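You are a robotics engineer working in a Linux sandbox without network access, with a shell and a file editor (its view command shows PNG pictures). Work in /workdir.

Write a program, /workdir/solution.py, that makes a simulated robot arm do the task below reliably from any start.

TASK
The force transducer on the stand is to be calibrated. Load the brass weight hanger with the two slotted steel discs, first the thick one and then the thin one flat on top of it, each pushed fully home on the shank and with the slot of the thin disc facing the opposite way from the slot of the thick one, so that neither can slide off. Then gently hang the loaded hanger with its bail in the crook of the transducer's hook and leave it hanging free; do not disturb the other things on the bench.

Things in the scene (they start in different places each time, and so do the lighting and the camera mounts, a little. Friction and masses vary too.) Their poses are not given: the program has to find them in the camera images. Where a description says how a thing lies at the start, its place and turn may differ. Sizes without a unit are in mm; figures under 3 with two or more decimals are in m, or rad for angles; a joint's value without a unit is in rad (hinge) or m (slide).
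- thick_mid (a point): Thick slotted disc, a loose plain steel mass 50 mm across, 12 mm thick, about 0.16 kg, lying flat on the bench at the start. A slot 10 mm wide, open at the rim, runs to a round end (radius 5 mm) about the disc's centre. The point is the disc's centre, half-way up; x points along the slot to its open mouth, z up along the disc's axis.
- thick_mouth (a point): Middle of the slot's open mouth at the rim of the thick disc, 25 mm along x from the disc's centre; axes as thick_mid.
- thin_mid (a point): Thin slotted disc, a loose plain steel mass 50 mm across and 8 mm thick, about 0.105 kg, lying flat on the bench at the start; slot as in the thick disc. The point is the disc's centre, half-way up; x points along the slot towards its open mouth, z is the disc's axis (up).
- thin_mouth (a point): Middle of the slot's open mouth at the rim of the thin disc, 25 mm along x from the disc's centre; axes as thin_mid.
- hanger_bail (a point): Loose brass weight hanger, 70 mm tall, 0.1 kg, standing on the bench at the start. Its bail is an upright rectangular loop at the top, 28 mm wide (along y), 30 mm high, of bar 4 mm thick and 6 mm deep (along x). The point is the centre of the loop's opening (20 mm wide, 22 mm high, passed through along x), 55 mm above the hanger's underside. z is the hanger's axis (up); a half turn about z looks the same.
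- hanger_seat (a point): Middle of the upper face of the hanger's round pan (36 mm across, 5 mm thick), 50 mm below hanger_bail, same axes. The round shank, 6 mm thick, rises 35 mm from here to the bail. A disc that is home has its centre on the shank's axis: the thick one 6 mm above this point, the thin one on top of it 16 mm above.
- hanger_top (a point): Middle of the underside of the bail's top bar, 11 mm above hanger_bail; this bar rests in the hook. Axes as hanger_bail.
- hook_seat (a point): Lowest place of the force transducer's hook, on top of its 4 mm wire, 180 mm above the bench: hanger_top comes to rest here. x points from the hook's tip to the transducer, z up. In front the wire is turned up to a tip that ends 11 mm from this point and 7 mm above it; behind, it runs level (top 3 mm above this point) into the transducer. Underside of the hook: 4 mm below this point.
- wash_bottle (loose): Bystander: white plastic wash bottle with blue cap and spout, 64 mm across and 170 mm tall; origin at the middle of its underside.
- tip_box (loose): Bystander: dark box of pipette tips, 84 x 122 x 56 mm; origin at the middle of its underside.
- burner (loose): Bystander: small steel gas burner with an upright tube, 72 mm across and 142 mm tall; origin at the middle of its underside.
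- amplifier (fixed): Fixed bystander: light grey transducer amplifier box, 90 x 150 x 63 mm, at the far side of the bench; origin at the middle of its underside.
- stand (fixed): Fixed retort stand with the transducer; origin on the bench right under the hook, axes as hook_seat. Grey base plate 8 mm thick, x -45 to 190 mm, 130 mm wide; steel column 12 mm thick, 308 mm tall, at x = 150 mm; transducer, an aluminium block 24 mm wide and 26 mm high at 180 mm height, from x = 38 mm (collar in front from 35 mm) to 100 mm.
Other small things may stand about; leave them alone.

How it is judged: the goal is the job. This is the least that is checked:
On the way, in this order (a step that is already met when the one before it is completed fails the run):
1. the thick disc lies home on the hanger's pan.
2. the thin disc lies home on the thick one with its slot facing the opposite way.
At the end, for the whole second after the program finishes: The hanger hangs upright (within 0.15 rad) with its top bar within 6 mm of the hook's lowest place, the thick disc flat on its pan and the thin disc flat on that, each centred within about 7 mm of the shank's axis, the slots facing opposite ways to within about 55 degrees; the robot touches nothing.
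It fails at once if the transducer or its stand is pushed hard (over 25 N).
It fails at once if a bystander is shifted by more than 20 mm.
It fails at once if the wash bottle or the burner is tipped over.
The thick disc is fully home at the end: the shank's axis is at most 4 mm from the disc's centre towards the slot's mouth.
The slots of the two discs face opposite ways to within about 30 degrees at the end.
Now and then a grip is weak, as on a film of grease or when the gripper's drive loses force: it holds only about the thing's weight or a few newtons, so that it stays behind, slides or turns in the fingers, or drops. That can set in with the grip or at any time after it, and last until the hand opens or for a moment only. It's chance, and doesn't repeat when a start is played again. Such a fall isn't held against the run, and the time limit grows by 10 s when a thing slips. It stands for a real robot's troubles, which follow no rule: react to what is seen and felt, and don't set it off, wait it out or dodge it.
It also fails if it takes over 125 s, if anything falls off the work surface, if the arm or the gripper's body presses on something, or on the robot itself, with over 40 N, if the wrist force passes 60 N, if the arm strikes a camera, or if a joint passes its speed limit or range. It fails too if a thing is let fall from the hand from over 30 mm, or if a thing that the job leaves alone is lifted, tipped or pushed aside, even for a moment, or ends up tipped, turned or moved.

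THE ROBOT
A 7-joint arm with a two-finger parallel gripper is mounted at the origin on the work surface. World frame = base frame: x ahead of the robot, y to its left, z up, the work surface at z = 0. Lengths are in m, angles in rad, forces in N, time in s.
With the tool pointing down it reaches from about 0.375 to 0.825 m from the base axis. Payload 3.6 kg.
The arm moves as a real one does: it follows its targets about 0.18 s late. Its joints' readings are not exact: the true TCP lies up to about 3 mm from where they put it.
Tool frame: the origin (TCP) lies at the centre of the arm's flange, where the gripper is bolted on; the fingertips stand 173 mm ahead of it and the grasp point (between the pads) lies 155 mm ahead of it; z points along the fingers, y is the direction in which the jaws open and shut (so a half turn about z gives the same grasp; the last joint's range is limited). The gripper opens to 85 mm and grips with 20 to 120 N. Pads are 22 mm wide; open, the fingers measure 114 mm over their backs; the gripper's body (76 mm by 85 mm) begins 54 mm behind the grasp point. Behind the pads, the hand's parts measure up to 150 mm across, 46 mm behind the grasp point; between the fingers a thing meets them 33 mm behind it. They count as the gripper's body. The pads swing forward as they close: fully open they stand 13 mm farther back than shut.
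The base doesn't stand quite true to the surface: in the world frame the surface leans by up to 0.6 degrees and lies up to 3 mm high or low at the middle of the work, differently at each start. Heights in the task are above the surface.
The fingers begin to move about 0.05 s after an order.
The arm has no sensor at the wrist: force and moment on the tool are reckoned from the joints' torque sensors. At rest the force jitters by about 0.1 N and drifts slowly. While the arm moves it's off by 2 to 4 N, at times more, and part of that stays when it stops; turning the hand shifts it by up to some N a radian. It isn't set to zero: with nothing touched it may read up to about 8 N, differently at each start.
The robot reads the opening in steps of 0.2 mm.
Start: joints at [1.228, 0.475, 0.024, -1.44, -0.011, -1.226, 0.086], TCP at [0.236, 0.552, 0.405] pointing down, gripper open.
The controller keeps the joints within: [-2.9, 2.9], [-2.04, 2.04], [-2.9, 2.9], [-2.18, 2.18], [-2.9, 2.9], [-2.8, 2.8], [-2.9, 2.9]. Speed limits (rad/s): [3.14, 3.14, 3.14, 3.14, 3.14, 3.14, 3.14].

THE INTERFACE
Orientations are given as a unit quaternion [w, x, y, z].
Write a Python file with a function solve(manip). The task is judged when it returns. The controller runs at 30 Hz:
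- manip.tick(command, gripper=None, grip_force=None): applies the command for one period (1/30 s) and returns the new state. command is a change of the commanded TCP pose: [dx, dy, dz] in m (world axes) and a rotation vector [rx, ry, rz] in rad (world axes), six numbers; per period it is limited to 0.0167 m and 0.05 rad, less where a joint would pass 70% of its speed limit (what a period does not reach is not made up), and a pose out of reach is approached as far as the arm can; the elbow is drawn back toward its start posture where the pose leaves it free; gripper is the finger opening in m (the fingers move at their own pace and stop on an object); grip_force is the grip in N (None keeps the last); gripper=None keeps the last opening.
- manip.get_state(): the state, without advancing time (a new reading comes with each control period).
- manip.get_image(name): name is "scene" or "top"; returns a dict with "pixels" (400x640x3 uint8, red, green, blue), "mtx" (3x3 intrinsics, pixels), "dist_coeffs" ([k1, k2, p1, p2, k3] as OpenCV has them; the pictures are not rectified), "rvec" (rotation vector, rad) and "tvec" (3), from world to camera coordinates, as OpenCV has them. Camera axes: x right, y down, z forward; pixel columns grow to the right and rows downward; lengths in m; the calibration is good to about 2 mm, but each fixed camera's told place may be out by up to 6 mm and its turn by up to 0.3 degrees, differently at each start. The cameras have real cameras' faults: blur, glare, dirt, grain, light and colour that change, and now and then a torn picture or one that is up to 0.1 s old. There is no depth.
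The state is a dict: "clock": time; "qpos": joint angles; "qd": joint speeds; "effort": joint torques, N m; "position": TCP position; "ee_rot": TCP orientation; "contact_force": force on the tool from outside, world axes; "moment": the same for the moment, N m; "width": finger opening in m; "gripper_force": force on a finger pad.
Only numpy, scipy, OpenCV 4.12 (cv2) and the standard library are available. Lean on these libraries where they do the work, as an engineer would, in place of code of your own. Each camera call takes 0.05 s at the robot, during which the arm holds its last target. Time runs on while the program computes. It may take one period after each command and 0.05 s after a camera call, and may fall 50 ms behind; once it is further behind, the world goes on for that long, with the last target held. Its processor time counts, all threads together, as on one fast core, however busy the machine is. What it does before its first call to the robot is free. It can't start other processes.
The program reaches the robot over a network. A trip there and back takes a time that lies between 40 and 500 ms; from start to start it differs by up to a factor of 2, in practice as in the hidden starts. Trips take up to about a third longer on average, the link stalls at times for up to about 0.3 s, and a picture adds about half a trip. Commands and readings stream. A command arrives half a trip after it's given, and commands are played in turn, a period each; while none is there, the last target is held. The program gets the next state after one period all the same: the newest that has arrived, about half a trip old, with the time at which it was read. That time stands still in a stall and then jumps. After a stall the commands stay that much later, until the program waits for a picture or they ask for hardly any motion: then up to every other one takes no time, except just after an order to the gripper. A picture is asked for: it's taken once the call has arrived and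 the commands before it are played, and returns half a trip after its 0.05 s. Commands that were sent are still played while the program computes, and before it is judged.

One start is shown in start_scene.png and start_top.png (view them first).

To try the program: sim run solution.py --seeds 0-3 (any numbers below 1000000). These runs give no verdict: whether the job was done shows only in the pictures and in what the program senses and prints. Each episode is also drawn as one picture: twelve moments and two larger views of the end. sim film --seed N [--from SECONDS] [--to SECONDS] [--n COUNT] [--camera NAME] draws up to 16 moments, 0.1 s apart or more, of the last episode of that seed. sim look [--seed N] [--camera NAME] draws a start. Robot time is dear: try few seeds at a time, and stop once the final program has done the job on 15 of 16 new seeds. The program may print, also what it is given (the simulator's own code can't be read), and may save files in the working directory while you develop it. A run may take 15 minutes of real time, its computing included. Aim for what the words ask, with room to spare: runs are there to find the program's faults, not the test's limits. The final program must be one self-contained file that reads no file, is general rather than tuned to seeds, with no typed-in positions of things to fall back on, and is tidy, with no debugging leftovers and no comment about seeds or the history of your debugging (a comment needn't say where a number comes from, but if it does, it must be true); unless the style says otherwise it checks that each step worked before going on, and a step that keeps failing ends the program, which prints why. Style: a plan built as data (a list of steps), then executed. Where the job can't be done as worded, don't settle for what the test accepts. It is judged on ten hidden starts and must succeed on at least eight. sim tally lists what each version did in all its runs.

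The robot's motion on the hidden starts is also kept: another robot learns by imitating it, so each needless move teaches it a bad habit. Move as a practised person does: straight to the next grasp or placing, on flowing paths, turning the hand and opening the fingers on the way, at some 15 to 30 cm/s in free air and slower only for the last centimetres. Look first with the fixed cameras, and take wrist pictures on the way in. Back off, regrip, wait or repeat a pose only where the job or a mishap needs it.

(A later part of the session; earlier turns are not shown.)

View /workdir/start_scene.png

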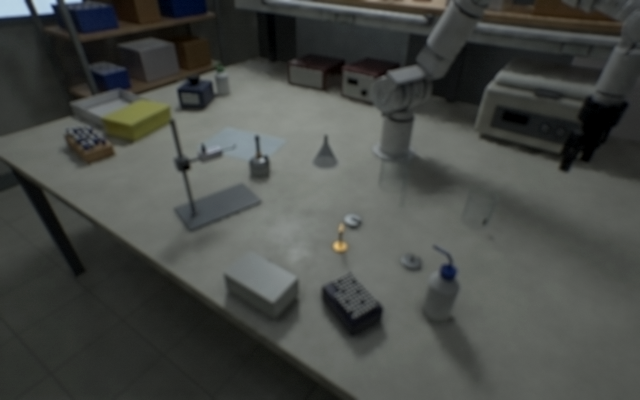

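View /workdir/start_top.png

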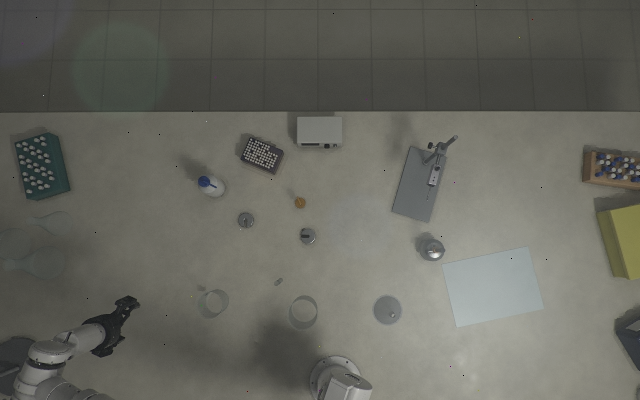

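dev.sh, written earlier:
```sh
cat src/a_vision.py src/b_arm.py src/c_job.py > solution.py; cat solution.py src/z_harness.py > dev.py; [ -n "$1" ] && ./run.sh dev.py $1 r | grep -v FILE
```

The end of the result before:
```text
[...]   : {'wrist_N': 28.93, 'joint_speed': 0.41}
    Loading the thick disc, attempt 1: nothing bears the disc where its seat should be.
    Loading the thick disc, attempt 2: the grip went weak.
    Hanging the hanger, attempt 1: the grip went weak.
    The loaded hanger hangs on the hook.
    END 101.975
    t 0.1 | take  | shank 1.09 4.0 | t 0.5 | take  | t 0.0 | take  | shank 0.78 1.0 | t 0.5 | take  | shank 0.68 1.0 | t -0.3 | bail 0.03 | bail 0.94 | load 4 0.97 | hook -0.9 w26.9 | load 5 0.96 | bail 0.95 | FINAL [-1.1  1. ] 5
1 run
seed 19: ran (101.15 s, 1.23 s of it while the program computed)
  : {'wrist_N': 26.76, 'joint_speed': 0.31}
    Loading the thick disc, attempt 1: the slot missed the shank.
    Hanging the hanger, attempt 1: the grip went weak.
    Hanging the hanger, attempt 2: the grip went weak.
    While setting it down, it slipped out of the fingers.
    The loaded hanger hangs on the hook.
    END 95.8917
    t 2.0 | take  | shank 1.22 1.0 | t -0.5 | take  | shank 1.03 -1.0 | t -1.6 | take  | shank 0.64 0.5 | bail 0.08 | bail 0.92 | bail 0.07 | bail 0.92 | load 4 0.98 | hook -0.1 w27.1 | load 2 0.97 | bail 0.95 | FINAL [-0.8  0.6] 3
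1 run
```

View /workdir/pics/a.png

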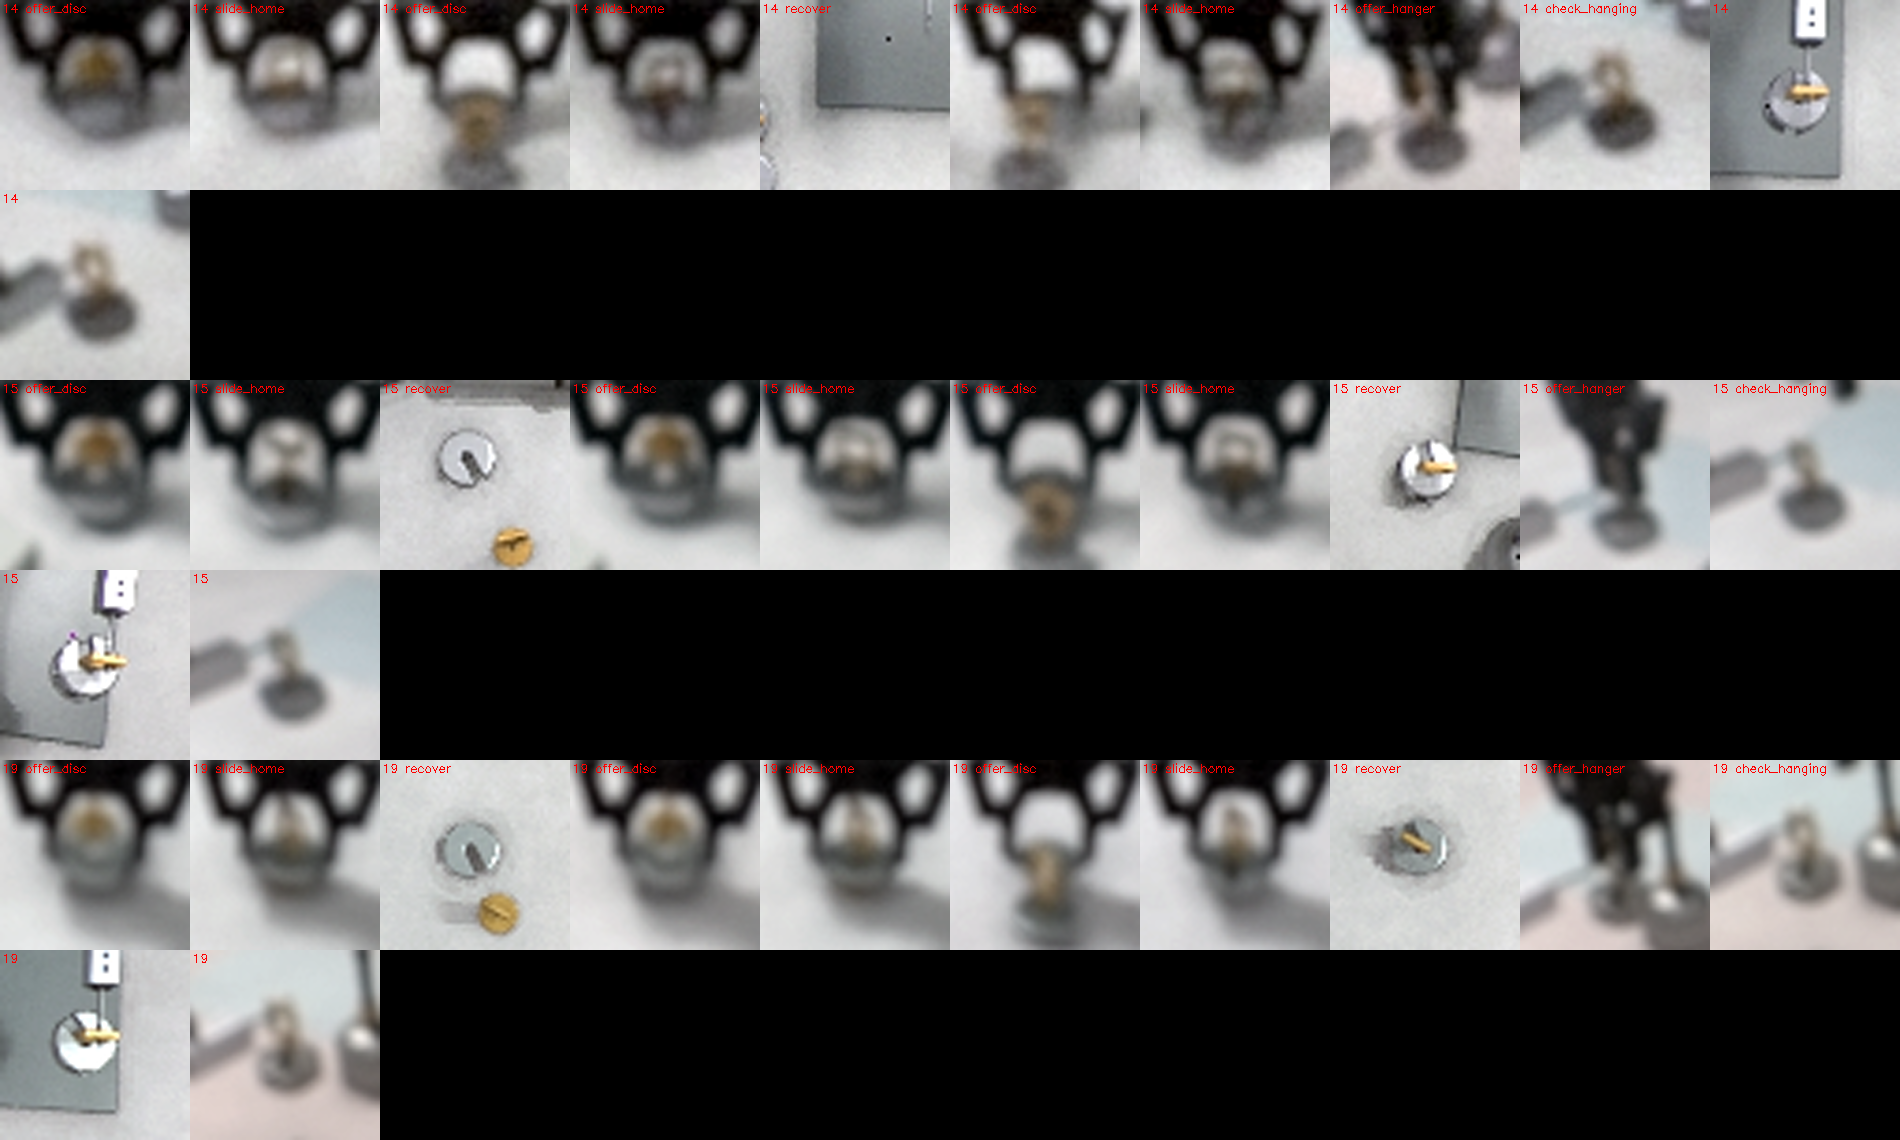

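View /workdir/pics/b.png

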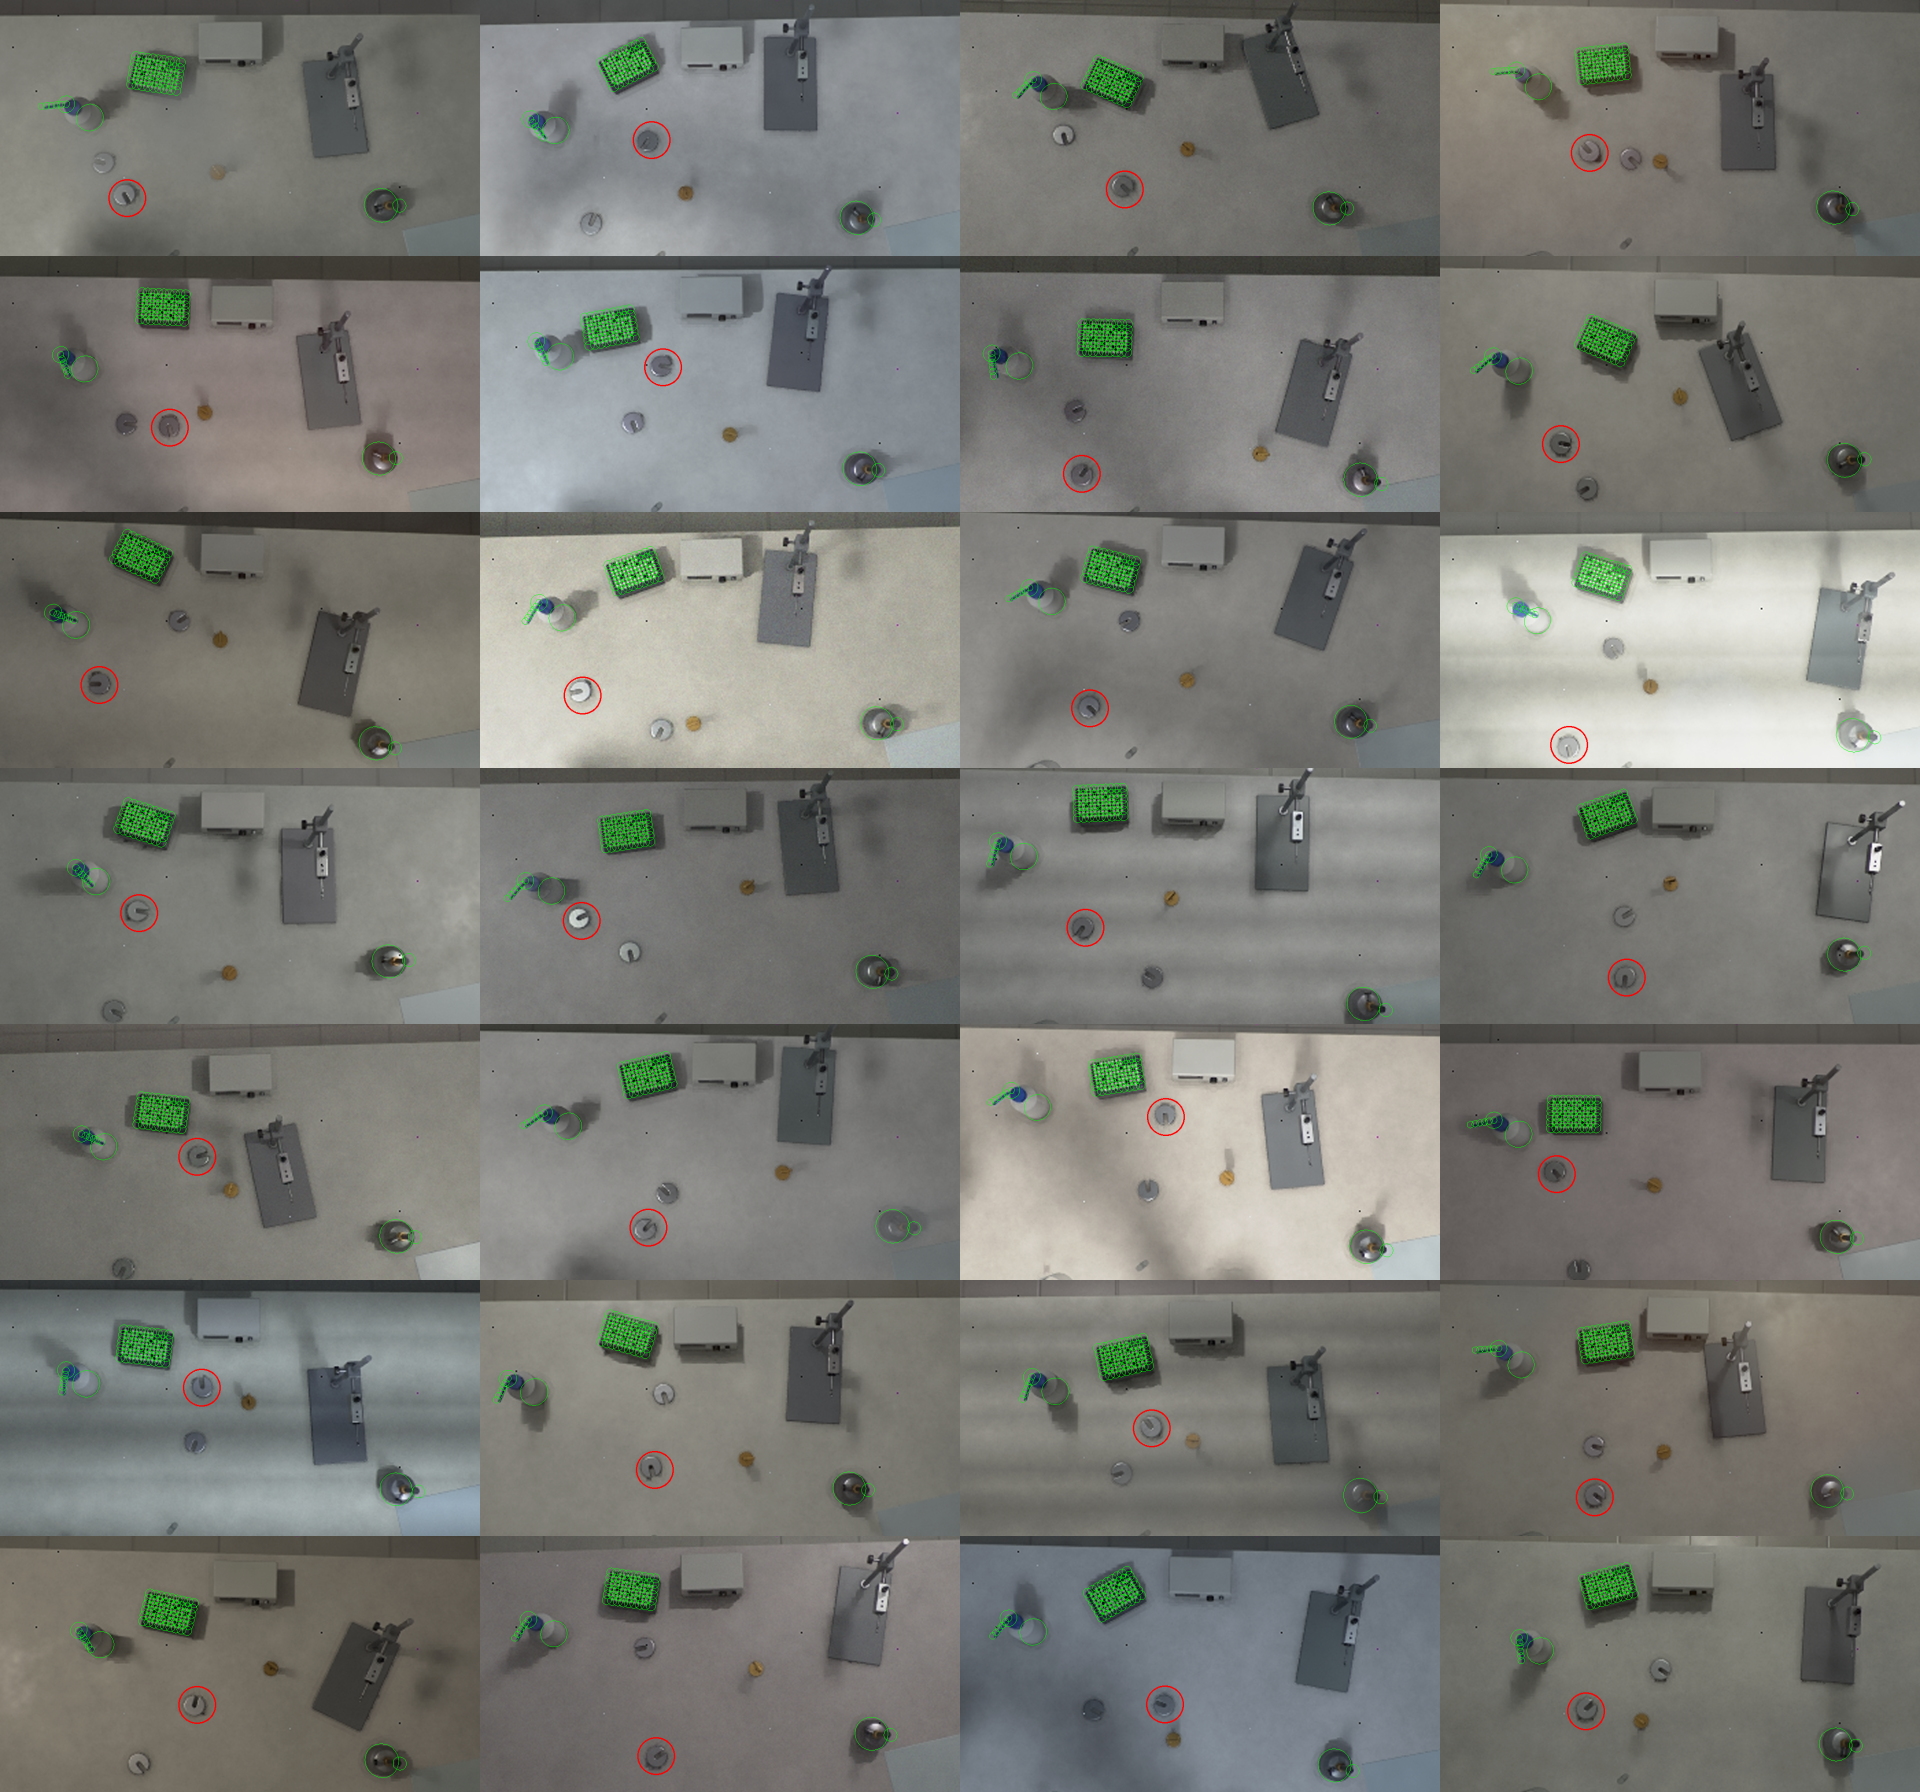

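```bash
cd /workdir && cat dev.sh && wc -l src/* && cat src/c_job.py
```

```bash
cd /workdir && cat src/b_arm.py src/z_harness.py; sim tally
```

```bash
cd /workdir && cat src/a_vision.py
```

```text
cat src/a_vision.py src/b_arm.py src/c_job.py > solution.py; cat solution.py src/z_harness.py > dev.py; [ -n "$1" ] && ./run.sh dev.py $1 r | grep -v -e FILE -e drawn -e printed: | sed "s,peaks (.*),,"
  718 src/a_vision.py
  215 src/b_arm.py
  518 src/c_job.py
   24 src/y_inject.py
   41 src/z_harness.py
 1516 total


# ---------------------------------------------------------------- the job

DISC_W = 2 * DISC_R
DISC_OPENING, SNUG_OPENING, BAIL_OPENING = 0.068, 0.061, 0.048
TIP_GAP = 0.002  # fingertips above a gripped disc's underside
BAIL_GRIP = 0.042  # fingertips above the gripped hanger's underside
STANDOFF = 0.052  # from the shank to a disc's centre before it is slid on
NUDGE = 0.002  # how far the slot's end is meant to push the hanger along
HOOK_STANDOFF = 0.03
ATTEMPTS = 4


class Thing:
    """A survey mark and a yaw; for a disc also its thickness and the height it is to lie at."""

    def __init__(self, mark, yaw, thickness=None, seat=None):
        self.mark, self.yaw, self.thickness, self.seat = mark, yaw, thickness, seat
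        self.done = False


class Job:
    """What is known of the scene, and the steps that the plan is made of."""

    def __init__(self, manip):
        self.arm = Arm(manip)
        self.in_hand = None
        self.last_sag = 0.0
        self.jolted = False

    # ------------------------------------------------------------ knowing where things are

    def look(self):
        top, scene = self.arm.picture("top", 3), self.arm.picture("scene", 2)
        self.survey = survey = Survey({"top": top, "scene": scene})
        plan, grid = top.plan_view(SEARCH_AREA, PLATE_H)
        self.bystanders = find_bottle(top, plan, grid) + find_tip_box(top, plan, grid)
        pan = find_pan(top, plan, grid)
        if pan is None:
            raise Hopeless("the hanger is not to be seen")
        rings = [xy for xy in self.disc_rings(plan, grid) if length(xy - pan) > PAN_R]
        if len(rings) < 2:
            raise Hopeless("the two discs are not both to be seen")
        found = [fit_disc(top, xy, 0.01) for xy in rings[:2]]

        in_the_way = [cylinder(xy, 0.036, -0.005, 0.017) for xy, _ in found]
        offset, yaw, self.blur, self.shades = fit_hanger(scene, pan, in_the_way)
        self.hanger = Thing(self.seen_from_top(pan, PAN_H), yaw)
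        survey.saw("scene", self.hanger.mark, at(pan, 0.01), 0.15, offset)

        pose = find_stand(top, plan, grid)
        self.stand = Thing(survey.mark(pose[:2]), pose[2])
        survey.saw("top", self.stand.mark, at(pose, HOOK_H), 0.25, fit_transducer(top, pose).clip(-1.5, 1.5))
        others = [post[:2] for post in self.bystanders] + [pan] + rings[:2]
        others += [pose[:2] + x * unit(pose[2]) for x in np.arange(0, 0.26, 0.05)]
        self.bystanders += find_burner(top, plan, grid, np.array(others))

        hidden = [cylinder(np.array(p), p[2] + 0.006, 0, p[3]) for p in self.bystanders + [(*pan, PAN_R, HANGER_H)]]
        gauged = [gauge_disc(scene, *disc, offset, self.blur, hidden) for disc in found]
        odds = 40 * np.log(contact_shadow(top, found[0][0]) / contact_shadow(top, found[1][0]))
        if None not in gauged:
            odds += np.clip(1000 * (gauged[0] - gauged[1]), -5, 5)
        thick, thin = found if odds > 0 else found[::-1]
        self.thick = Thing(self.seen_from_top(thick[0], 0.01), thick[1], THICK, PAN_H)
        self.thin = Thing(self.seen_from_top(thin[0], 0.01), thin[1], THIN, PAN_H + THICK)

        survey.saw_hand("top", self.arm.state["position"] - [0, 0, 0.09], 0.8, fit_hand(top, self.arm.state, 0.5))
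        survey.solve()

    def disc_rings(self, plan, grid, least=0.4):
        """Places that may be discs, the likeliest first."""
        posts = np.array(self.bystanders)
        return [xy for xy, score in find_rings(plan, grid, 12)
                if score > least and np.all(length(posts[:, :2] - xy) > posts[:, 2] + 0.02)]

    def seen_from_top(self, xy, height):
        mark = self.survey.mark(xy)
        self.survey.saw("top", mark, at(xy, height), 0.2)
        return mark

    def where(self, thing, height=0.0):
        return self.survey.point(thing.mark, height)

    def footing(self, xy, radius):
        """Height above the bench at which a round thing would rest here."""
        x, y, _ = placed(at(xy[:2] - self.where(self.stand)[:2], 0), ORIGIN, -self.stand.yaw)
        beyond = np.maximum(PLATE[0] - [x, y], [x, y] - PLATE[2]).clip(0)
        return PLATE_H if length(beyond) <= radius else 0.0

    def posts(self, *without):
        """All that the hand must keep clear of, as upright posts (x, y, radius, top)."""
        stand = [(x, 0, 0.004, 0.188) for x in np.arange(-0.008, 0.04, 0.008)]
        stand += [(x, 0, 0.015, 0.195 if x < 0.07 else 0.22) for x in np.arange(0.047, 0.14, 0.015)]
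        stand += [(0.15, 0, 0.025, 0.31), (0.15, 0.035, 0.015, 0.2)]
        stand += [(x, y, 0.02, PLATE_H) for x in np.linspace(-0.03, 0.175, 9) for y in (-0.05, 0, 0.05)]
        origin, hanger = self.where(self.stand), self.where(self.hanger)
        posts = self.bystanders + [(*placed(at(p, 0), origin, self.stand.yaw)[:2], *p[2:]) for p in stand]
        if self.hanger not in without:
            posts += [(*hanger[:2], BAIL_W / 2, HANGER_H), (*hanger[:2], PAN_R, PAN_H)]
            posts += [(*hanger[:2], DISC_R + 0.002, d.seat + d.thickness) for d in (self.thick, self.thin) if d.done]
        posts += [(*self.where(d)[:2], DISC_R, d.thickness) for d in (self.thick, self.thin)
                  if not d.done and d not in without]
        return np.array(posts) + [0, 0, 0, hanger[2]]

    def sight_hand(self):
        """Take a scene picture of the hand at the hanger, which ties that camera to the arm there."""
        scene, state, hanger = self.arm.picture("scene"), self.arm.state, self.where(self.hanger)
        tips = state["position"] - [0, 0, finger_length(state["width"])]
        hidden = [cylinder(tips, 0.03, hanger[2], tips[2] + THICK), cylinder(hanger, 0.016, hanger[2], HANGER_H)]
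        offset, middle = fit_hand(scene, state, self.blur, hidden), state["position"] - [0, 0, 0.1]
        if length(scene.project(middle) + offset - self.survey.pixel("scene", middle)) > 4:
            raise Mishap("the hand is not seen where it should be")
        self.survey.saw_hand("scene", middle, np.array([0.15, 0.25]), offset)
        self.survey.solve()
        return scene, offset

    # ------------------------------------------------------------ loading a disc

    def turns_for(self, disc, way, yaw):
        """The least turning from this yaw to slide a disc on: (total, yaw to grip at, yaw to slide at)."""
        return min(((abs(grip - yaw) + abs(slide - grip), grip, slide)
                    for grip in wrist_angles(self.where(disc), disc.yaw)
                    for slide in wrist_angles(self.where(self.hanger), way)
                    if abs(wrap(disc.yaw + slide - grip - way)) < 0.1), default=(np.inf, 0, 0))

    def choose_way(self):
        """Choose the direction in which the thick disc is slid on; the thin one comes from the other side.

        Along the scene camera's line of sight, that camera shows best whether slot and shank are in line.
        """
        hanger, options = self.where(self.hanger), []
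        view = heading(self.survey.photos["scene"].eye - hanger)
        posts = self.posts(self.thick, self.thin, self.hanger)
        for skew in np.arange(-0.8, 0.81, 0.1):
            for first in (view + skew, view + skew + np.pi):
                cost, yaw = 6 * abs(skew), self.arm.pose[3]
                for disc, way in ((self.thick, first), (self.thin, first + np.pi)):
                    turn, _, yaw = self.turns_for(disc, way, yaw)
                    z = hanger[2] + disc.seat + 0.006 + TIP_GAP + finger_length(DISC_W)
                    poses = np.array([[*(hanger[:2] - d * unit(way)), z, way] for d in (0, STANDOFF / 2, STANDOFF)])
                    room = clearance(poses, SNUG_OPENING, posts, (DISC_R, TIP_GAP)).min()
                    cost += turn + 300 * max(0, 0.012 - room) + 3000 * max(0, 0.002 - room)
                options.append((cost, first))
        self.ways = {self.thick: min(options)[1], self.thin: min(options)[1] + np.pi}

    def room_to_grip(self, xy, yaws, opening, posts):
        z = self.survey.bench(xy) + finger_length(opening)
        return clearance([[*xy[:2], z, yaw] for yaw in yaws], opening, posts)

    def against_hanger(self, disc):
        return length(self.where(disc) - self.where(self.hanger)) < DISC_W

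    def take_disc(self, disc, yaw):
        """Come down around a disc, feel for the bench and close the fingers just above it."""
        arm, spot, posts = self.arm, self.where(disc), self.posts(disc)
        roomy = self.room_to_grip(spot, [yaw], DISC_OPENING, posts)[0] > 0.006
        opening = DISC_OPENING if roomy or self.survey.bench_doubt(spot) > 0.0015 else SNUG_OPENING
        reach, margin = finger_length(opening), 0.0015 + 3 * self.survey.bench_doubt(spot)
        goal = np.append(spot + [0, 0, reach + margin], yaw)
        if self.against_hanger(disc):
            level = disc.seat if length(spot - self.where(self.hanger)) < DISC_R else PAN_H
            goal[2] = spot[2] + level + TIP_GAP + finger_length(DISC_W)
        drop = np.clip(0.45 * (arm.pose[2] - goal[2]), 0.04, 0.11)
        arm.follow(route(arm.pose, goal, (arm.opening, opening), self.posts(), rise=0, drop=drop), opening)
        if self.against_hanger(disc):
            arm.settle(0.001)
        else:
            z = arm.touch_down(goal[2] - 2 * margin - 0.003, 0.005, 4, finger_length(DISC_W) - reach + TIP_GAP)
            if z is None or z > goal[2] + 0.001:
                raise Mishap("the fingers did not land on the bench beside the disc")
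            self.survey.touched(spot[:2], z - reach, 0.0005)
            self.survey.solve()
            arm.settle(finger_length(DISC_W) - reach + TIP_GAP + 0.002)
        arm.grip(DISC_W)
        self.in_hand, self.gripped_at = disc, np.append(arm.state["position"], yaw)

    def make_room(self, disc):
        """If the hand cannot grip the disc square to its slot where it lies, lay it in a freer place first."""
        arm, spot, posts = self.arm, self.where(disc), self.posts(disc)
        wrist_allows = np.isfinite(self.turns_for(disc, self.ways[disc], 0)[0])
        fits = self.room_to_grip(spot, [disc.yaw], DISC_OPENING, posts)[0] > 0.003
        if wrist_allows and fits and not self.against_hanger(disc):
            return
        hanger = self.where(self.hanger)
        inward = disc.yaw if length(hanger - spot) < DISC_R else heading(hanger - spot)
        if self.against_hanger(disc):
            yaw = min(wrist_angles(spot, inward), key=lambda a: abs(a - arm.pose[3]))
        else:
            skews = [-1.0, -0.75, -0.5, -0.25, 0, 0.25, 0.5, 0.75, 1.0, np.pi / 2]
            yaws = np.concatenate([wrist_angles(spot, disc.yaw + skew) for skew in skews])
            room = self.room_to_grip(spot, yaws, DISC_OPENING, posts).clip(None, 0.012)
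            yaw = yaws[np.argmax(1000 * room - np.abs(yaws - arm.pose[3]) - np.abs(wrap(yaws - disc.yaw, np.pi)))]
        turned = yaw if wrist_allows else yaw + np.copysign(1.2, heading(spot) - yaw)

        def merit(xy):
            room = self.room_to_grip(xy, np.arange(8) * np.pi / 8, DISC_OPENING, posts).min()
            room = min(room, np.min(length(posts[:, :2] - xy) - posts[:, 2]) - 0.045, length(xy) - NEAREST + 0.012)
            return 50 * min(room, 0.012) - length(xy - spot[:2]) - 0.5 * length(xy - hanger[:2])

        target = max((spot[:2] + r * side for r in (0.025, 0.05, 0.08, 0.11) for side in RING), key=merit)
        self.take_disc(disc, yaw)
        if self.against_hanger(disc):
            back = (STANDOFF - length(hanger - spot)) * unit(inward + np.pi)
            arm.follow(blend(arm.pose, [stroke([0, 0, 0.004, 0]), stroke([*back, 0, 0], 0.05)], 0.1))
        goal = np.array([*target, self.gripped_at[2] + 0.004, turned])
        arm.follow(route(arm.pose, goal, (DISC_W, DISC_W), posts, (DISC_R, TIP_GAP), rise=0.012, drop=0.008))
        if arm.touch_down(spot[2] + finger_length(DISC_W) - 0.004, 0.005, 4, 0.001) is None:
            raise Mishap("the disc did not come down on the bench")
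        arm.release(DISC_OPENING)
        self.in_hand = None
        if self.against_hanger(disc):
            raise Mishap("the disc has been taken off the hanger again")
        disc.mark, disc.yaw = self.survey.moved(disc.mark, target - self.gripped_at[:2], 0.001), disc.yaw + turned - yaw
        self.survey.solve()

    def pick_disc(self, disc):
        turn, yaw, self.slide_yaw = self.turns_for(disc, self.ways[disc], self.arm.pose[3])
        if not np.isfinite(turn):
            raise Mishap("the wrist cannot turn the disc far enough")
        self.take_disc(disc, yaw)

    def disc_pose(self, disc, short, lift):
        """The pose that holds the disc's centre `short` of the shank and its underside `lift` above its seat."""
        ahead = (self.where(disc)[:2] - self.gripped_at[:2]) @ unit(disc.yaw)
        xyz = self.where(self.hanger, disc.seat + lift) - at((short + ahead) * unit(self.ways[disc]), 0)
        return np.append(xyz + [0, 0, TIP_GAP + finger_length(DISC_W)], self.slide_yaw)

    def offer_disc(self, disc, lift):
        arm, goal = self.arm, self.disc_pose(disc, STANDOFF, lift)
        arm.follow(route(arm.pose, goal, (DISC_W, DISC_W), self.posts(disc), (DISC_R, TIP_GAP), drop=0.008))
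        arm.settle(0.0008)
        self.sight_hand()

    def slide_home(self, disc, lift):
        arm, way = self.arm, self.ways[disc]
        arm.check_grip()
        lined_up = self.disc_pose(disc, STANDOFF - 0.01, lift)
        home = self.disc_pose(disc, SHANK_R - SLOT_R - NUDGE, lift)
        arm.follow(blend(arm.pose, [stroke(lined_up - arm.pose), stroke(home - lined_up, 0.03)], 0.7), firm=False)
        arm.settle(0.0008, firm=False)
        scene, offset = self.sight_hand()
        underside = arm.state["position"] - [0, 0, finger_length(DISC_W) + TIP_GAP]
        misfit, left = spot_shank(scene, arm.state, offset, self.blur, self.shades, underside, disc.thickness,
                                  self.where(self.hanger)[2], self.hanger.yaw, way)
        if misfit > 1.2:
            raise Mishap("the slot missed the shank")
        self.hanger.mark = self.survey.moved(self.hanger.mark, NUDGE * unit(way) + 0.7 * left * unit(way + np.pi / 2), 0.001)

    def set_down_disc(self, disc):
        arm, rest = self.arm, self.disc_pose(disc, 0, 0)[2]
        margin = 0.001 + 2 * self.survey.bench_doubt(arm.pose)
        try:
            arm.move_by([0, 0, min(0, rest + margin - arm.pose[2]), 0], firm=False)
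            z = arm.touch_down(rest - margin - 0.001, 0.004, 4, 0.0007)
        except Mishap:
            print("The disc slipped the last millimetres on to its seat.")
        else:
            if z is None and arm.state["gripper_force"] > WEAK_FORCE:
                raise Mishap("nothing bears the disc where its seat should be")
            if z is not None and abs(z - rest) < margin:
                self.survey.touched(arm.pose[:2], self.survey.bench(arm.pose) + z - rest, 0.0012)
        arm.release(SNUG_OPENING)
        self.in_hand, disc.done = None, True
        self.survey.solve()

    # ------------------------------------------------------------ hanging the hanger

    def need_room(self, pose, opening):
        if clearance(pose, opening, self.posts(self.hanger))[0] < -0.003:
            raise Hopeless("the hanger stands where the hand cannot get at it")

    def square_up(self):
        """If the loaded hanger has had a fall, squeeze both discs home again along their slots."""
        if not self.jolted:
            return
        arm, spot, opening = self.arm, self.where(self.hanger), 0.084
        yaw = min(wrist_angles(spot, self.ways[self.thick] + np.pi / 2), key=lambda a: abs(a - arm.pose[3]))
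        goal = np.append(spot + [0, 0, self.footing(spot, 0) + PAN_H + THICK / 2 + finger_length(DISC_W)], yaw)
        self.need_room(goal, opening)
        arm.follow(route(arm.pose, goal, (arm.opening, opening), self.posts(), rise=0, drop=0.07), opening)
        arm.settle(0.0012)
        arm.grip(DISC_W, 0.007)
        arm.release(SNUG_OPENING)
        self.jolted = False

    def pick_hanger(self):
        arm, spot = self.arm, self.where(self.hanger)
        _, yaw, self.hang_yaw = min((abs(grip - arm.pose[3]) + abs(hang - grip), grip, hang)
                                    for grip in wrist_angles(spot, self.hanger.yaw)
                                    for hang in wrist_angles(self.where(self.stand), self.stand.yaw))
        goal = np.append(self.where(self.hanger, self.footing(spot, 0) + BAIL_GRIP) + [0, 0, finger_length(BAIL_W)], yaw)
        self.need_room(goal, BAIL_OPENING)
        if length(goal[:2] - arm.pose[:2]) < 0.01:
            up = (goal - arm.pose) * [0, 0, 1, 0]
            path = blend(arm.pose, [stroke(up), stroke(goal - arm.pose - up)], 0.2)
            arm.follow(path[:len(stroke(up))])
            arm.follow(path[len(stroke(up)):], BAIL_OPENING)
        else:
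            arm.follow(route(arm.pose, goal, (arm.opening, SNUG_OPENING), self.posts(), rise=0, drop=0.05), SNUG_OPENING)
        arm.settle(0.0012)
        arm.grip(BAIL_W)
        self.in_hand, self.gripped_at = self.hanger, np.append(arm.state["position"], yaw)

    def hang_pose(self, short, height):
        """The pose that holds the hanger `short` of the crook, its underside at this height."""
        xyz = self.where(self.stand, HOOK_H) - at(short * unit(self.stand.yaw), 0)
        return np.append(xyz + [0, 0, height - HOOK_H + BAIL_GRIP + finger_length(BAIL_W)], self.hang_yaw)

    def sight_load(self, base):
        scene = self.arm.picture("scene")
        offset = self.survey.pixel("scene", base) - scene.project(base)
        return spot_load(scene, self.survey.photos["scene"], self.arm.state, offset, self.blur, base, self.stand.yaw,
                         stand_solids(self.where(self.stand), self.stand.yaw))

    def offer_hanger(self):
        arm, goal = self.arm, self.hang_pose(HOOK_STANDOFF, HOOK_MID - BAIL_MID)
        arm.follow(route(arm.pose, goal, (BAIL_W, BAIL_W), self.posts(self.hanger), (DISC_R, BAIL_GRIP),
                         rise=0.035, drop=0, overlaps=(0.3,)))
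        arm.settle(0.001)
        sag, _ = self.sight_load(goal[:3] - [0, 0, BAIL_GRIP + finger_length(BAIL_W)])
        # The same sag seen after a fresh grip is the picture's fault, not the grip's.
        slid, self.last_sag = sag > 0.0065 and abs(sag - self.last_sag) > 0.0035, sag
        if slid:
            raise Mishap("the hanger has slid down in the fingers")

    def hook_on(self):
        arm = self.arm
        over, rest = self.hang_pose(0, HOOK_MID - BAIL_MID), self.hang_pose(0, HOOK_H - BAIL_TOP)
        margin = 0.002 + 2 * self.survey.bench_doubt(rest)
        arm.check_grip()
        strokes = [stroke(over - arm.pose, 0.05), stroke(rest - over + [0, 0, margin, 0], 0.015)]
        arm.follow(blend(arm.pose, strokes, 0.35), firm=False)
        if arm.touch_down(rest[2] - margin - 0.003, 0.0025, 3, 0.0) is None:
            raise Mishap("the hook did not take the hanger's weight")

    def let_go(self):
        arm = self.arm
        arm.release(BAIL_OPENING)
        self.in_hand = None
        arm.move_by([*(-0.03 * unit(self.stand.yaw)), 0.06, 0])
        arm.settle(0.003)

    def check_hanging(self):
        _, clearness = self.sight_load(self.where(self.stand, HOOK_H) - [0, 0, BAIL_TOP])
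        if clearness < 0.35:
            raise Mishap("the hanger is not seen on the hook")
        self.hanger.done = True

    # ------------------------------------------------------------ after a mishap

    def put_down(self):
        """Set whatever is still in the hand on the bench, feeling for it, since it may have slid."""
        arm, thing = self.arm, self.in_hand
        if thing is self.hanger:
            radius, below, slack = DISC_R, finger_length(BAIL_W) + BAIL_GRIP, 0.028
            near, back = self.where(self.stand), -HOOK_STANDOFF * unit(self.stand.yaw)
        else:
            radius, below, slack = 0.035, finger_length(DISC_W) + TIP_GAP, THICK
            near, back = self.where(self.hanger), -STANDOFF * unit(self.ways[thing])
        if length(arm.pose[:2] - near[:2]) < length(back) - 0.008:
            up = max(0, self.hang_pose(0, HOOK_MID - BAIL_MID)[2] - arm.pose[2]) if thing is self.hanger else 0.002
            arm.follow(blend(arm.pose, [stroke([0, 0, up, 0]), stroke([*(near[:2] + back - arm.pose[:2]), 0, 0])], 0.1),
                       firm=False)
        rest = self.survey.bench(arm.pose) + below
        places = [arm.pose[:2] + r * side for r in np.arange(0, 0.14, 0.01) for side in RING]
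        room = clearance([[*xy, rest, arm.pose[3]] for xy in places], SNUG_OPENING, self.posts(thing), (radius, below))
        aside = places[np.argmax(room > 0.008)] - arm.pose[:2]
        if length(aside) > 0 and length(arm.pose[:2] - self.gripped_at[:2]) > 0.004:
            arm.move_by([*aside, 0, 0], firm=False)
        if arm.pose[2] > rest + slack:
            arm.move_by([0, 0, rest + slack - arm.pose[2], 0], firm=False)
        arm.touch_down(rest, 0.006, 4, 0.001)

    def recover(self):
        """Free the hand, move out of the top camera's way and find out where things are now."""
        arm, thing = self.arm, self.in_hand
        aloft = thing is not None and arm.state["position"][2] > self.gripped_at[2] + 0.04
        if arm.held_width:
            try:
                self.put_down()
            except Mishap as mishap:
                print(f"While setting it down, {mishap}.")
        trail = np.linspace(self.gripped_at[:2] if thing else arm.pose[:2], arm.pose[:2], 20)
        if thing is self.hanger:
            self.jolted = aloft and arm.held_width is None
            self.turn_hanger(tool_yaw(arm.state) - self.gripped_at[3])
        arm.release(SNUG_OPENING if arm.held_width else max(SNUG_OPENING, arm.opening))
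        self.in_hand = None
        hanger = self.where(self.hanger)[:2]
        top = self.look_past([trail[-1], arm.state["position"][:2]] + ([] if self.thin.done else [hanger]))
        if self.thin.done and self.seen_on_hook(top):
            self.hanger.done = True
            return
        plan, grid = top.plan_view(SEARCH_AREA, 0.01)
        if self.thin.done:
            spot = self.brass_near(plan, grid, trail)
            if self.jolted:
                self.find_shed_discs(top, plan, grid, spot)
            self.refind_hanger(top, spot)
        else:
            if self.thick.done or length(arm.parted_at - hanger) > DISC_R + PAN_R:
                self.refind_hanger(top, self.brass_near(plan, grid, hanger[None]))
            self.refind_disc(top, plan, grid, trail)

    def look_past(self, sites):
        """Swing the arm to the left of some places and take a top picture."""
        arm, eye = self.arm, self.survey.photos["top"].eye[:2]
        sight_lines = [xy + share * (eye - xy) for xy in sites for share in (0.1, 0.35)]
        bearing = max(heading(xy) + 0.17 / length(xy) for xy in sight_lines)
        xy = max(NEAREST, length(arm.pose[:2]) - 0.1) * unit(bearing)
        goal = np.array([*xy, 0.36, arm.pose[3] + bearing - heading(arm.pose)])
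        arm.follow(route(arm.pose, goal, (arm.opening, arm.opening), self.posts(), rise=0.085, drop=0))
        arm.settle(0.02)
        return arm.picture("top", 3)

    def seen_on_hook(self, top):
        crook = self.survey.as_told("top", self.where(self.stand, HOOK_H))
        xy, _, _, fit = fit_bail(top, crook, crook[2] - BAIL_TOP)
        return fit > 0.6 and length(xy - crook[:2]) < 0.008

    def turn_hanger(self, angle):
        self.hanger.yaw += angle
        self.ways = {disc: way + angle for disc, way in self.ways.items()}

    def brass_near(self, plan, grid, trail):
        coarse = grid[::2, ::2]
        far = length(coarse[:, :, None] - trail[::2]).min(2) > 0.07
        return coarse[peak(blurred(brassiness(plan), 3)[::2, ::2] - far)]

    def find_shed_discs(self, top, plan, grid, spot):
        """Discs that lie around a fallen hanger have to be loaded again."""
        rings = [xy for xy in self.disc_rings(plan, grid, 0.55) if PAN_R < length(xy - spot) < 0.2][:2]
        rings.sort(key=lambda xy: contact_shadow(top, xy))
        for disc, ring in zip((self.thin, self.thick), rings):
            xy, disc.yaw = fit_disc(top, ring, 0.01)
            disc.mark, disc.done = self.seen_from_top(xy, 0.01), False
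            if self.footing(xy, DISC_R) or self.footing(spot, PAN_R):
                raise Hopeless("the load has come apart on the stand's base plate")

    def refind_hanger(self, top, spot):
        if self.thick.done:
            floor = self.footing(spot, 0)
            guess = top.on_plane(top.project(at(spot, 0.01)), floor + BAIL_MID)
            turns = [] if self.thin.done else np.arange(12) * np.pi / 6 if self.jolted else [0]
            xy, yaw, slot, fit = fit_bail(top, guess, floor, [self.ways[self.thick] + turn for turn in turns])
            if fit < 0.55:
                raise Hopeless("the hanger no longer stands upright with its load")
            self.hanger.mark = self.seen_from_top(xy, floor + BAIL_MID)
            self.turn_hanger(wrap(yaw - self.hanger.yaw, np.pi))
            if self.jolted and not self.thin.done:
                self.ways = {self.thick: slot, self.thin: slot + np.pi}
        else:
            pan = find_pan(top, *top.plan_view(square(spot, 0.08), PLATE_H))
            if pan is None:
                raise Hopeless("the hanger no longer stands free and upright")
            self.hanger.mark = self.seen_from_top(pan, PAN_H)
        self.survey.solve()

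    def refind_disc(self, top, plan, grid, trail):
        disc = self.thin if self.thick.done else self.thick
        taken = [self.where(self.hanger)] + ([] if self.thick.done else [self.where(self.thin)])
        taken = np.array([self.survey.as_told("top", point)[:2] for point in taken])
        rings = [xy for xy in self.disc_rings(plan, grid)
                 if length(trail - xy).min() < 0.12 and length(taken - xy).min() > 0.009]
        if rings:
            xy, disc.yaw = fit_disc(top, rings[0], 0.01)
            disc.mark = self.seen_from_top(xy, 0.01)
        elif length(self.arm.parted_at - self.where(self.hanger)[:2]) < DISC_R:
            disc.mark = self.survey.mark(self.arm.parted_at)
        else:
            raise Hopeless("the disc is not to be seen")
        self.survey.solve()
        if length(self.where(disc) - self.where(self.hanger)) < DISC_R:
            disc.yaw = self.ways[disc]


# ---------------------------------------------------------------- the plan

def build_plan(job):
    """The job as stages: a title, the thing that is dealt with, and the steps (an action and its arguments)."""

    def load(disc, lift):
        return [(job.make_room, disc), (job.pick_disc, disc), (job.offer_disc, disc, lift),
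                (job.slide_home, disc, lift), (job.set_down_disc, disc)]

    hang = [(job.square_up,), (job.pick_hanger,), (job.offer_hanger,), (job.hook_on,), (job.let_go,),
            (job.check_hanging,)]
    return [("Loading the thick disc", job.thick, [(job.choose_way,)] + load(job.thick, 0.006)),
            ("Loading the thin disc", job.thin, load(job.thin, 0.004)),
            ("Hanging the hanger", job.hanger, hang)]


def execute(job, plan):
    """Run the first stage whose thing is not yet dealt with, until none is left."""
    failures = {title: 0 for title, _, _ in plan}
    while not all(thing.done for _, thing, _ in plan):
        title, _, steps = next(stage for stage in plan if not stage[1].done)
        if failures[title] == ATTEMPTS:
            raise Hopeless(f"{title.lower()} failed {ATTEMPTS} times")
        try:
            for action, *arguments in steps:
                action(*arguments)
        except Mishap as mishap:
            failures[title] += 1
            print(f"{title}, attempt {failures[title]}: {mishap}.")
            job.recover()


def solve(manip):
    job = Job(manip)
    try:
        job.look()
        execute(job, build_plan(job))
    except Hopeless as reason:
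        print(f"Stopped: {reason}.")
    else:
        print("The loaded hanger hangs on the hook.")
```

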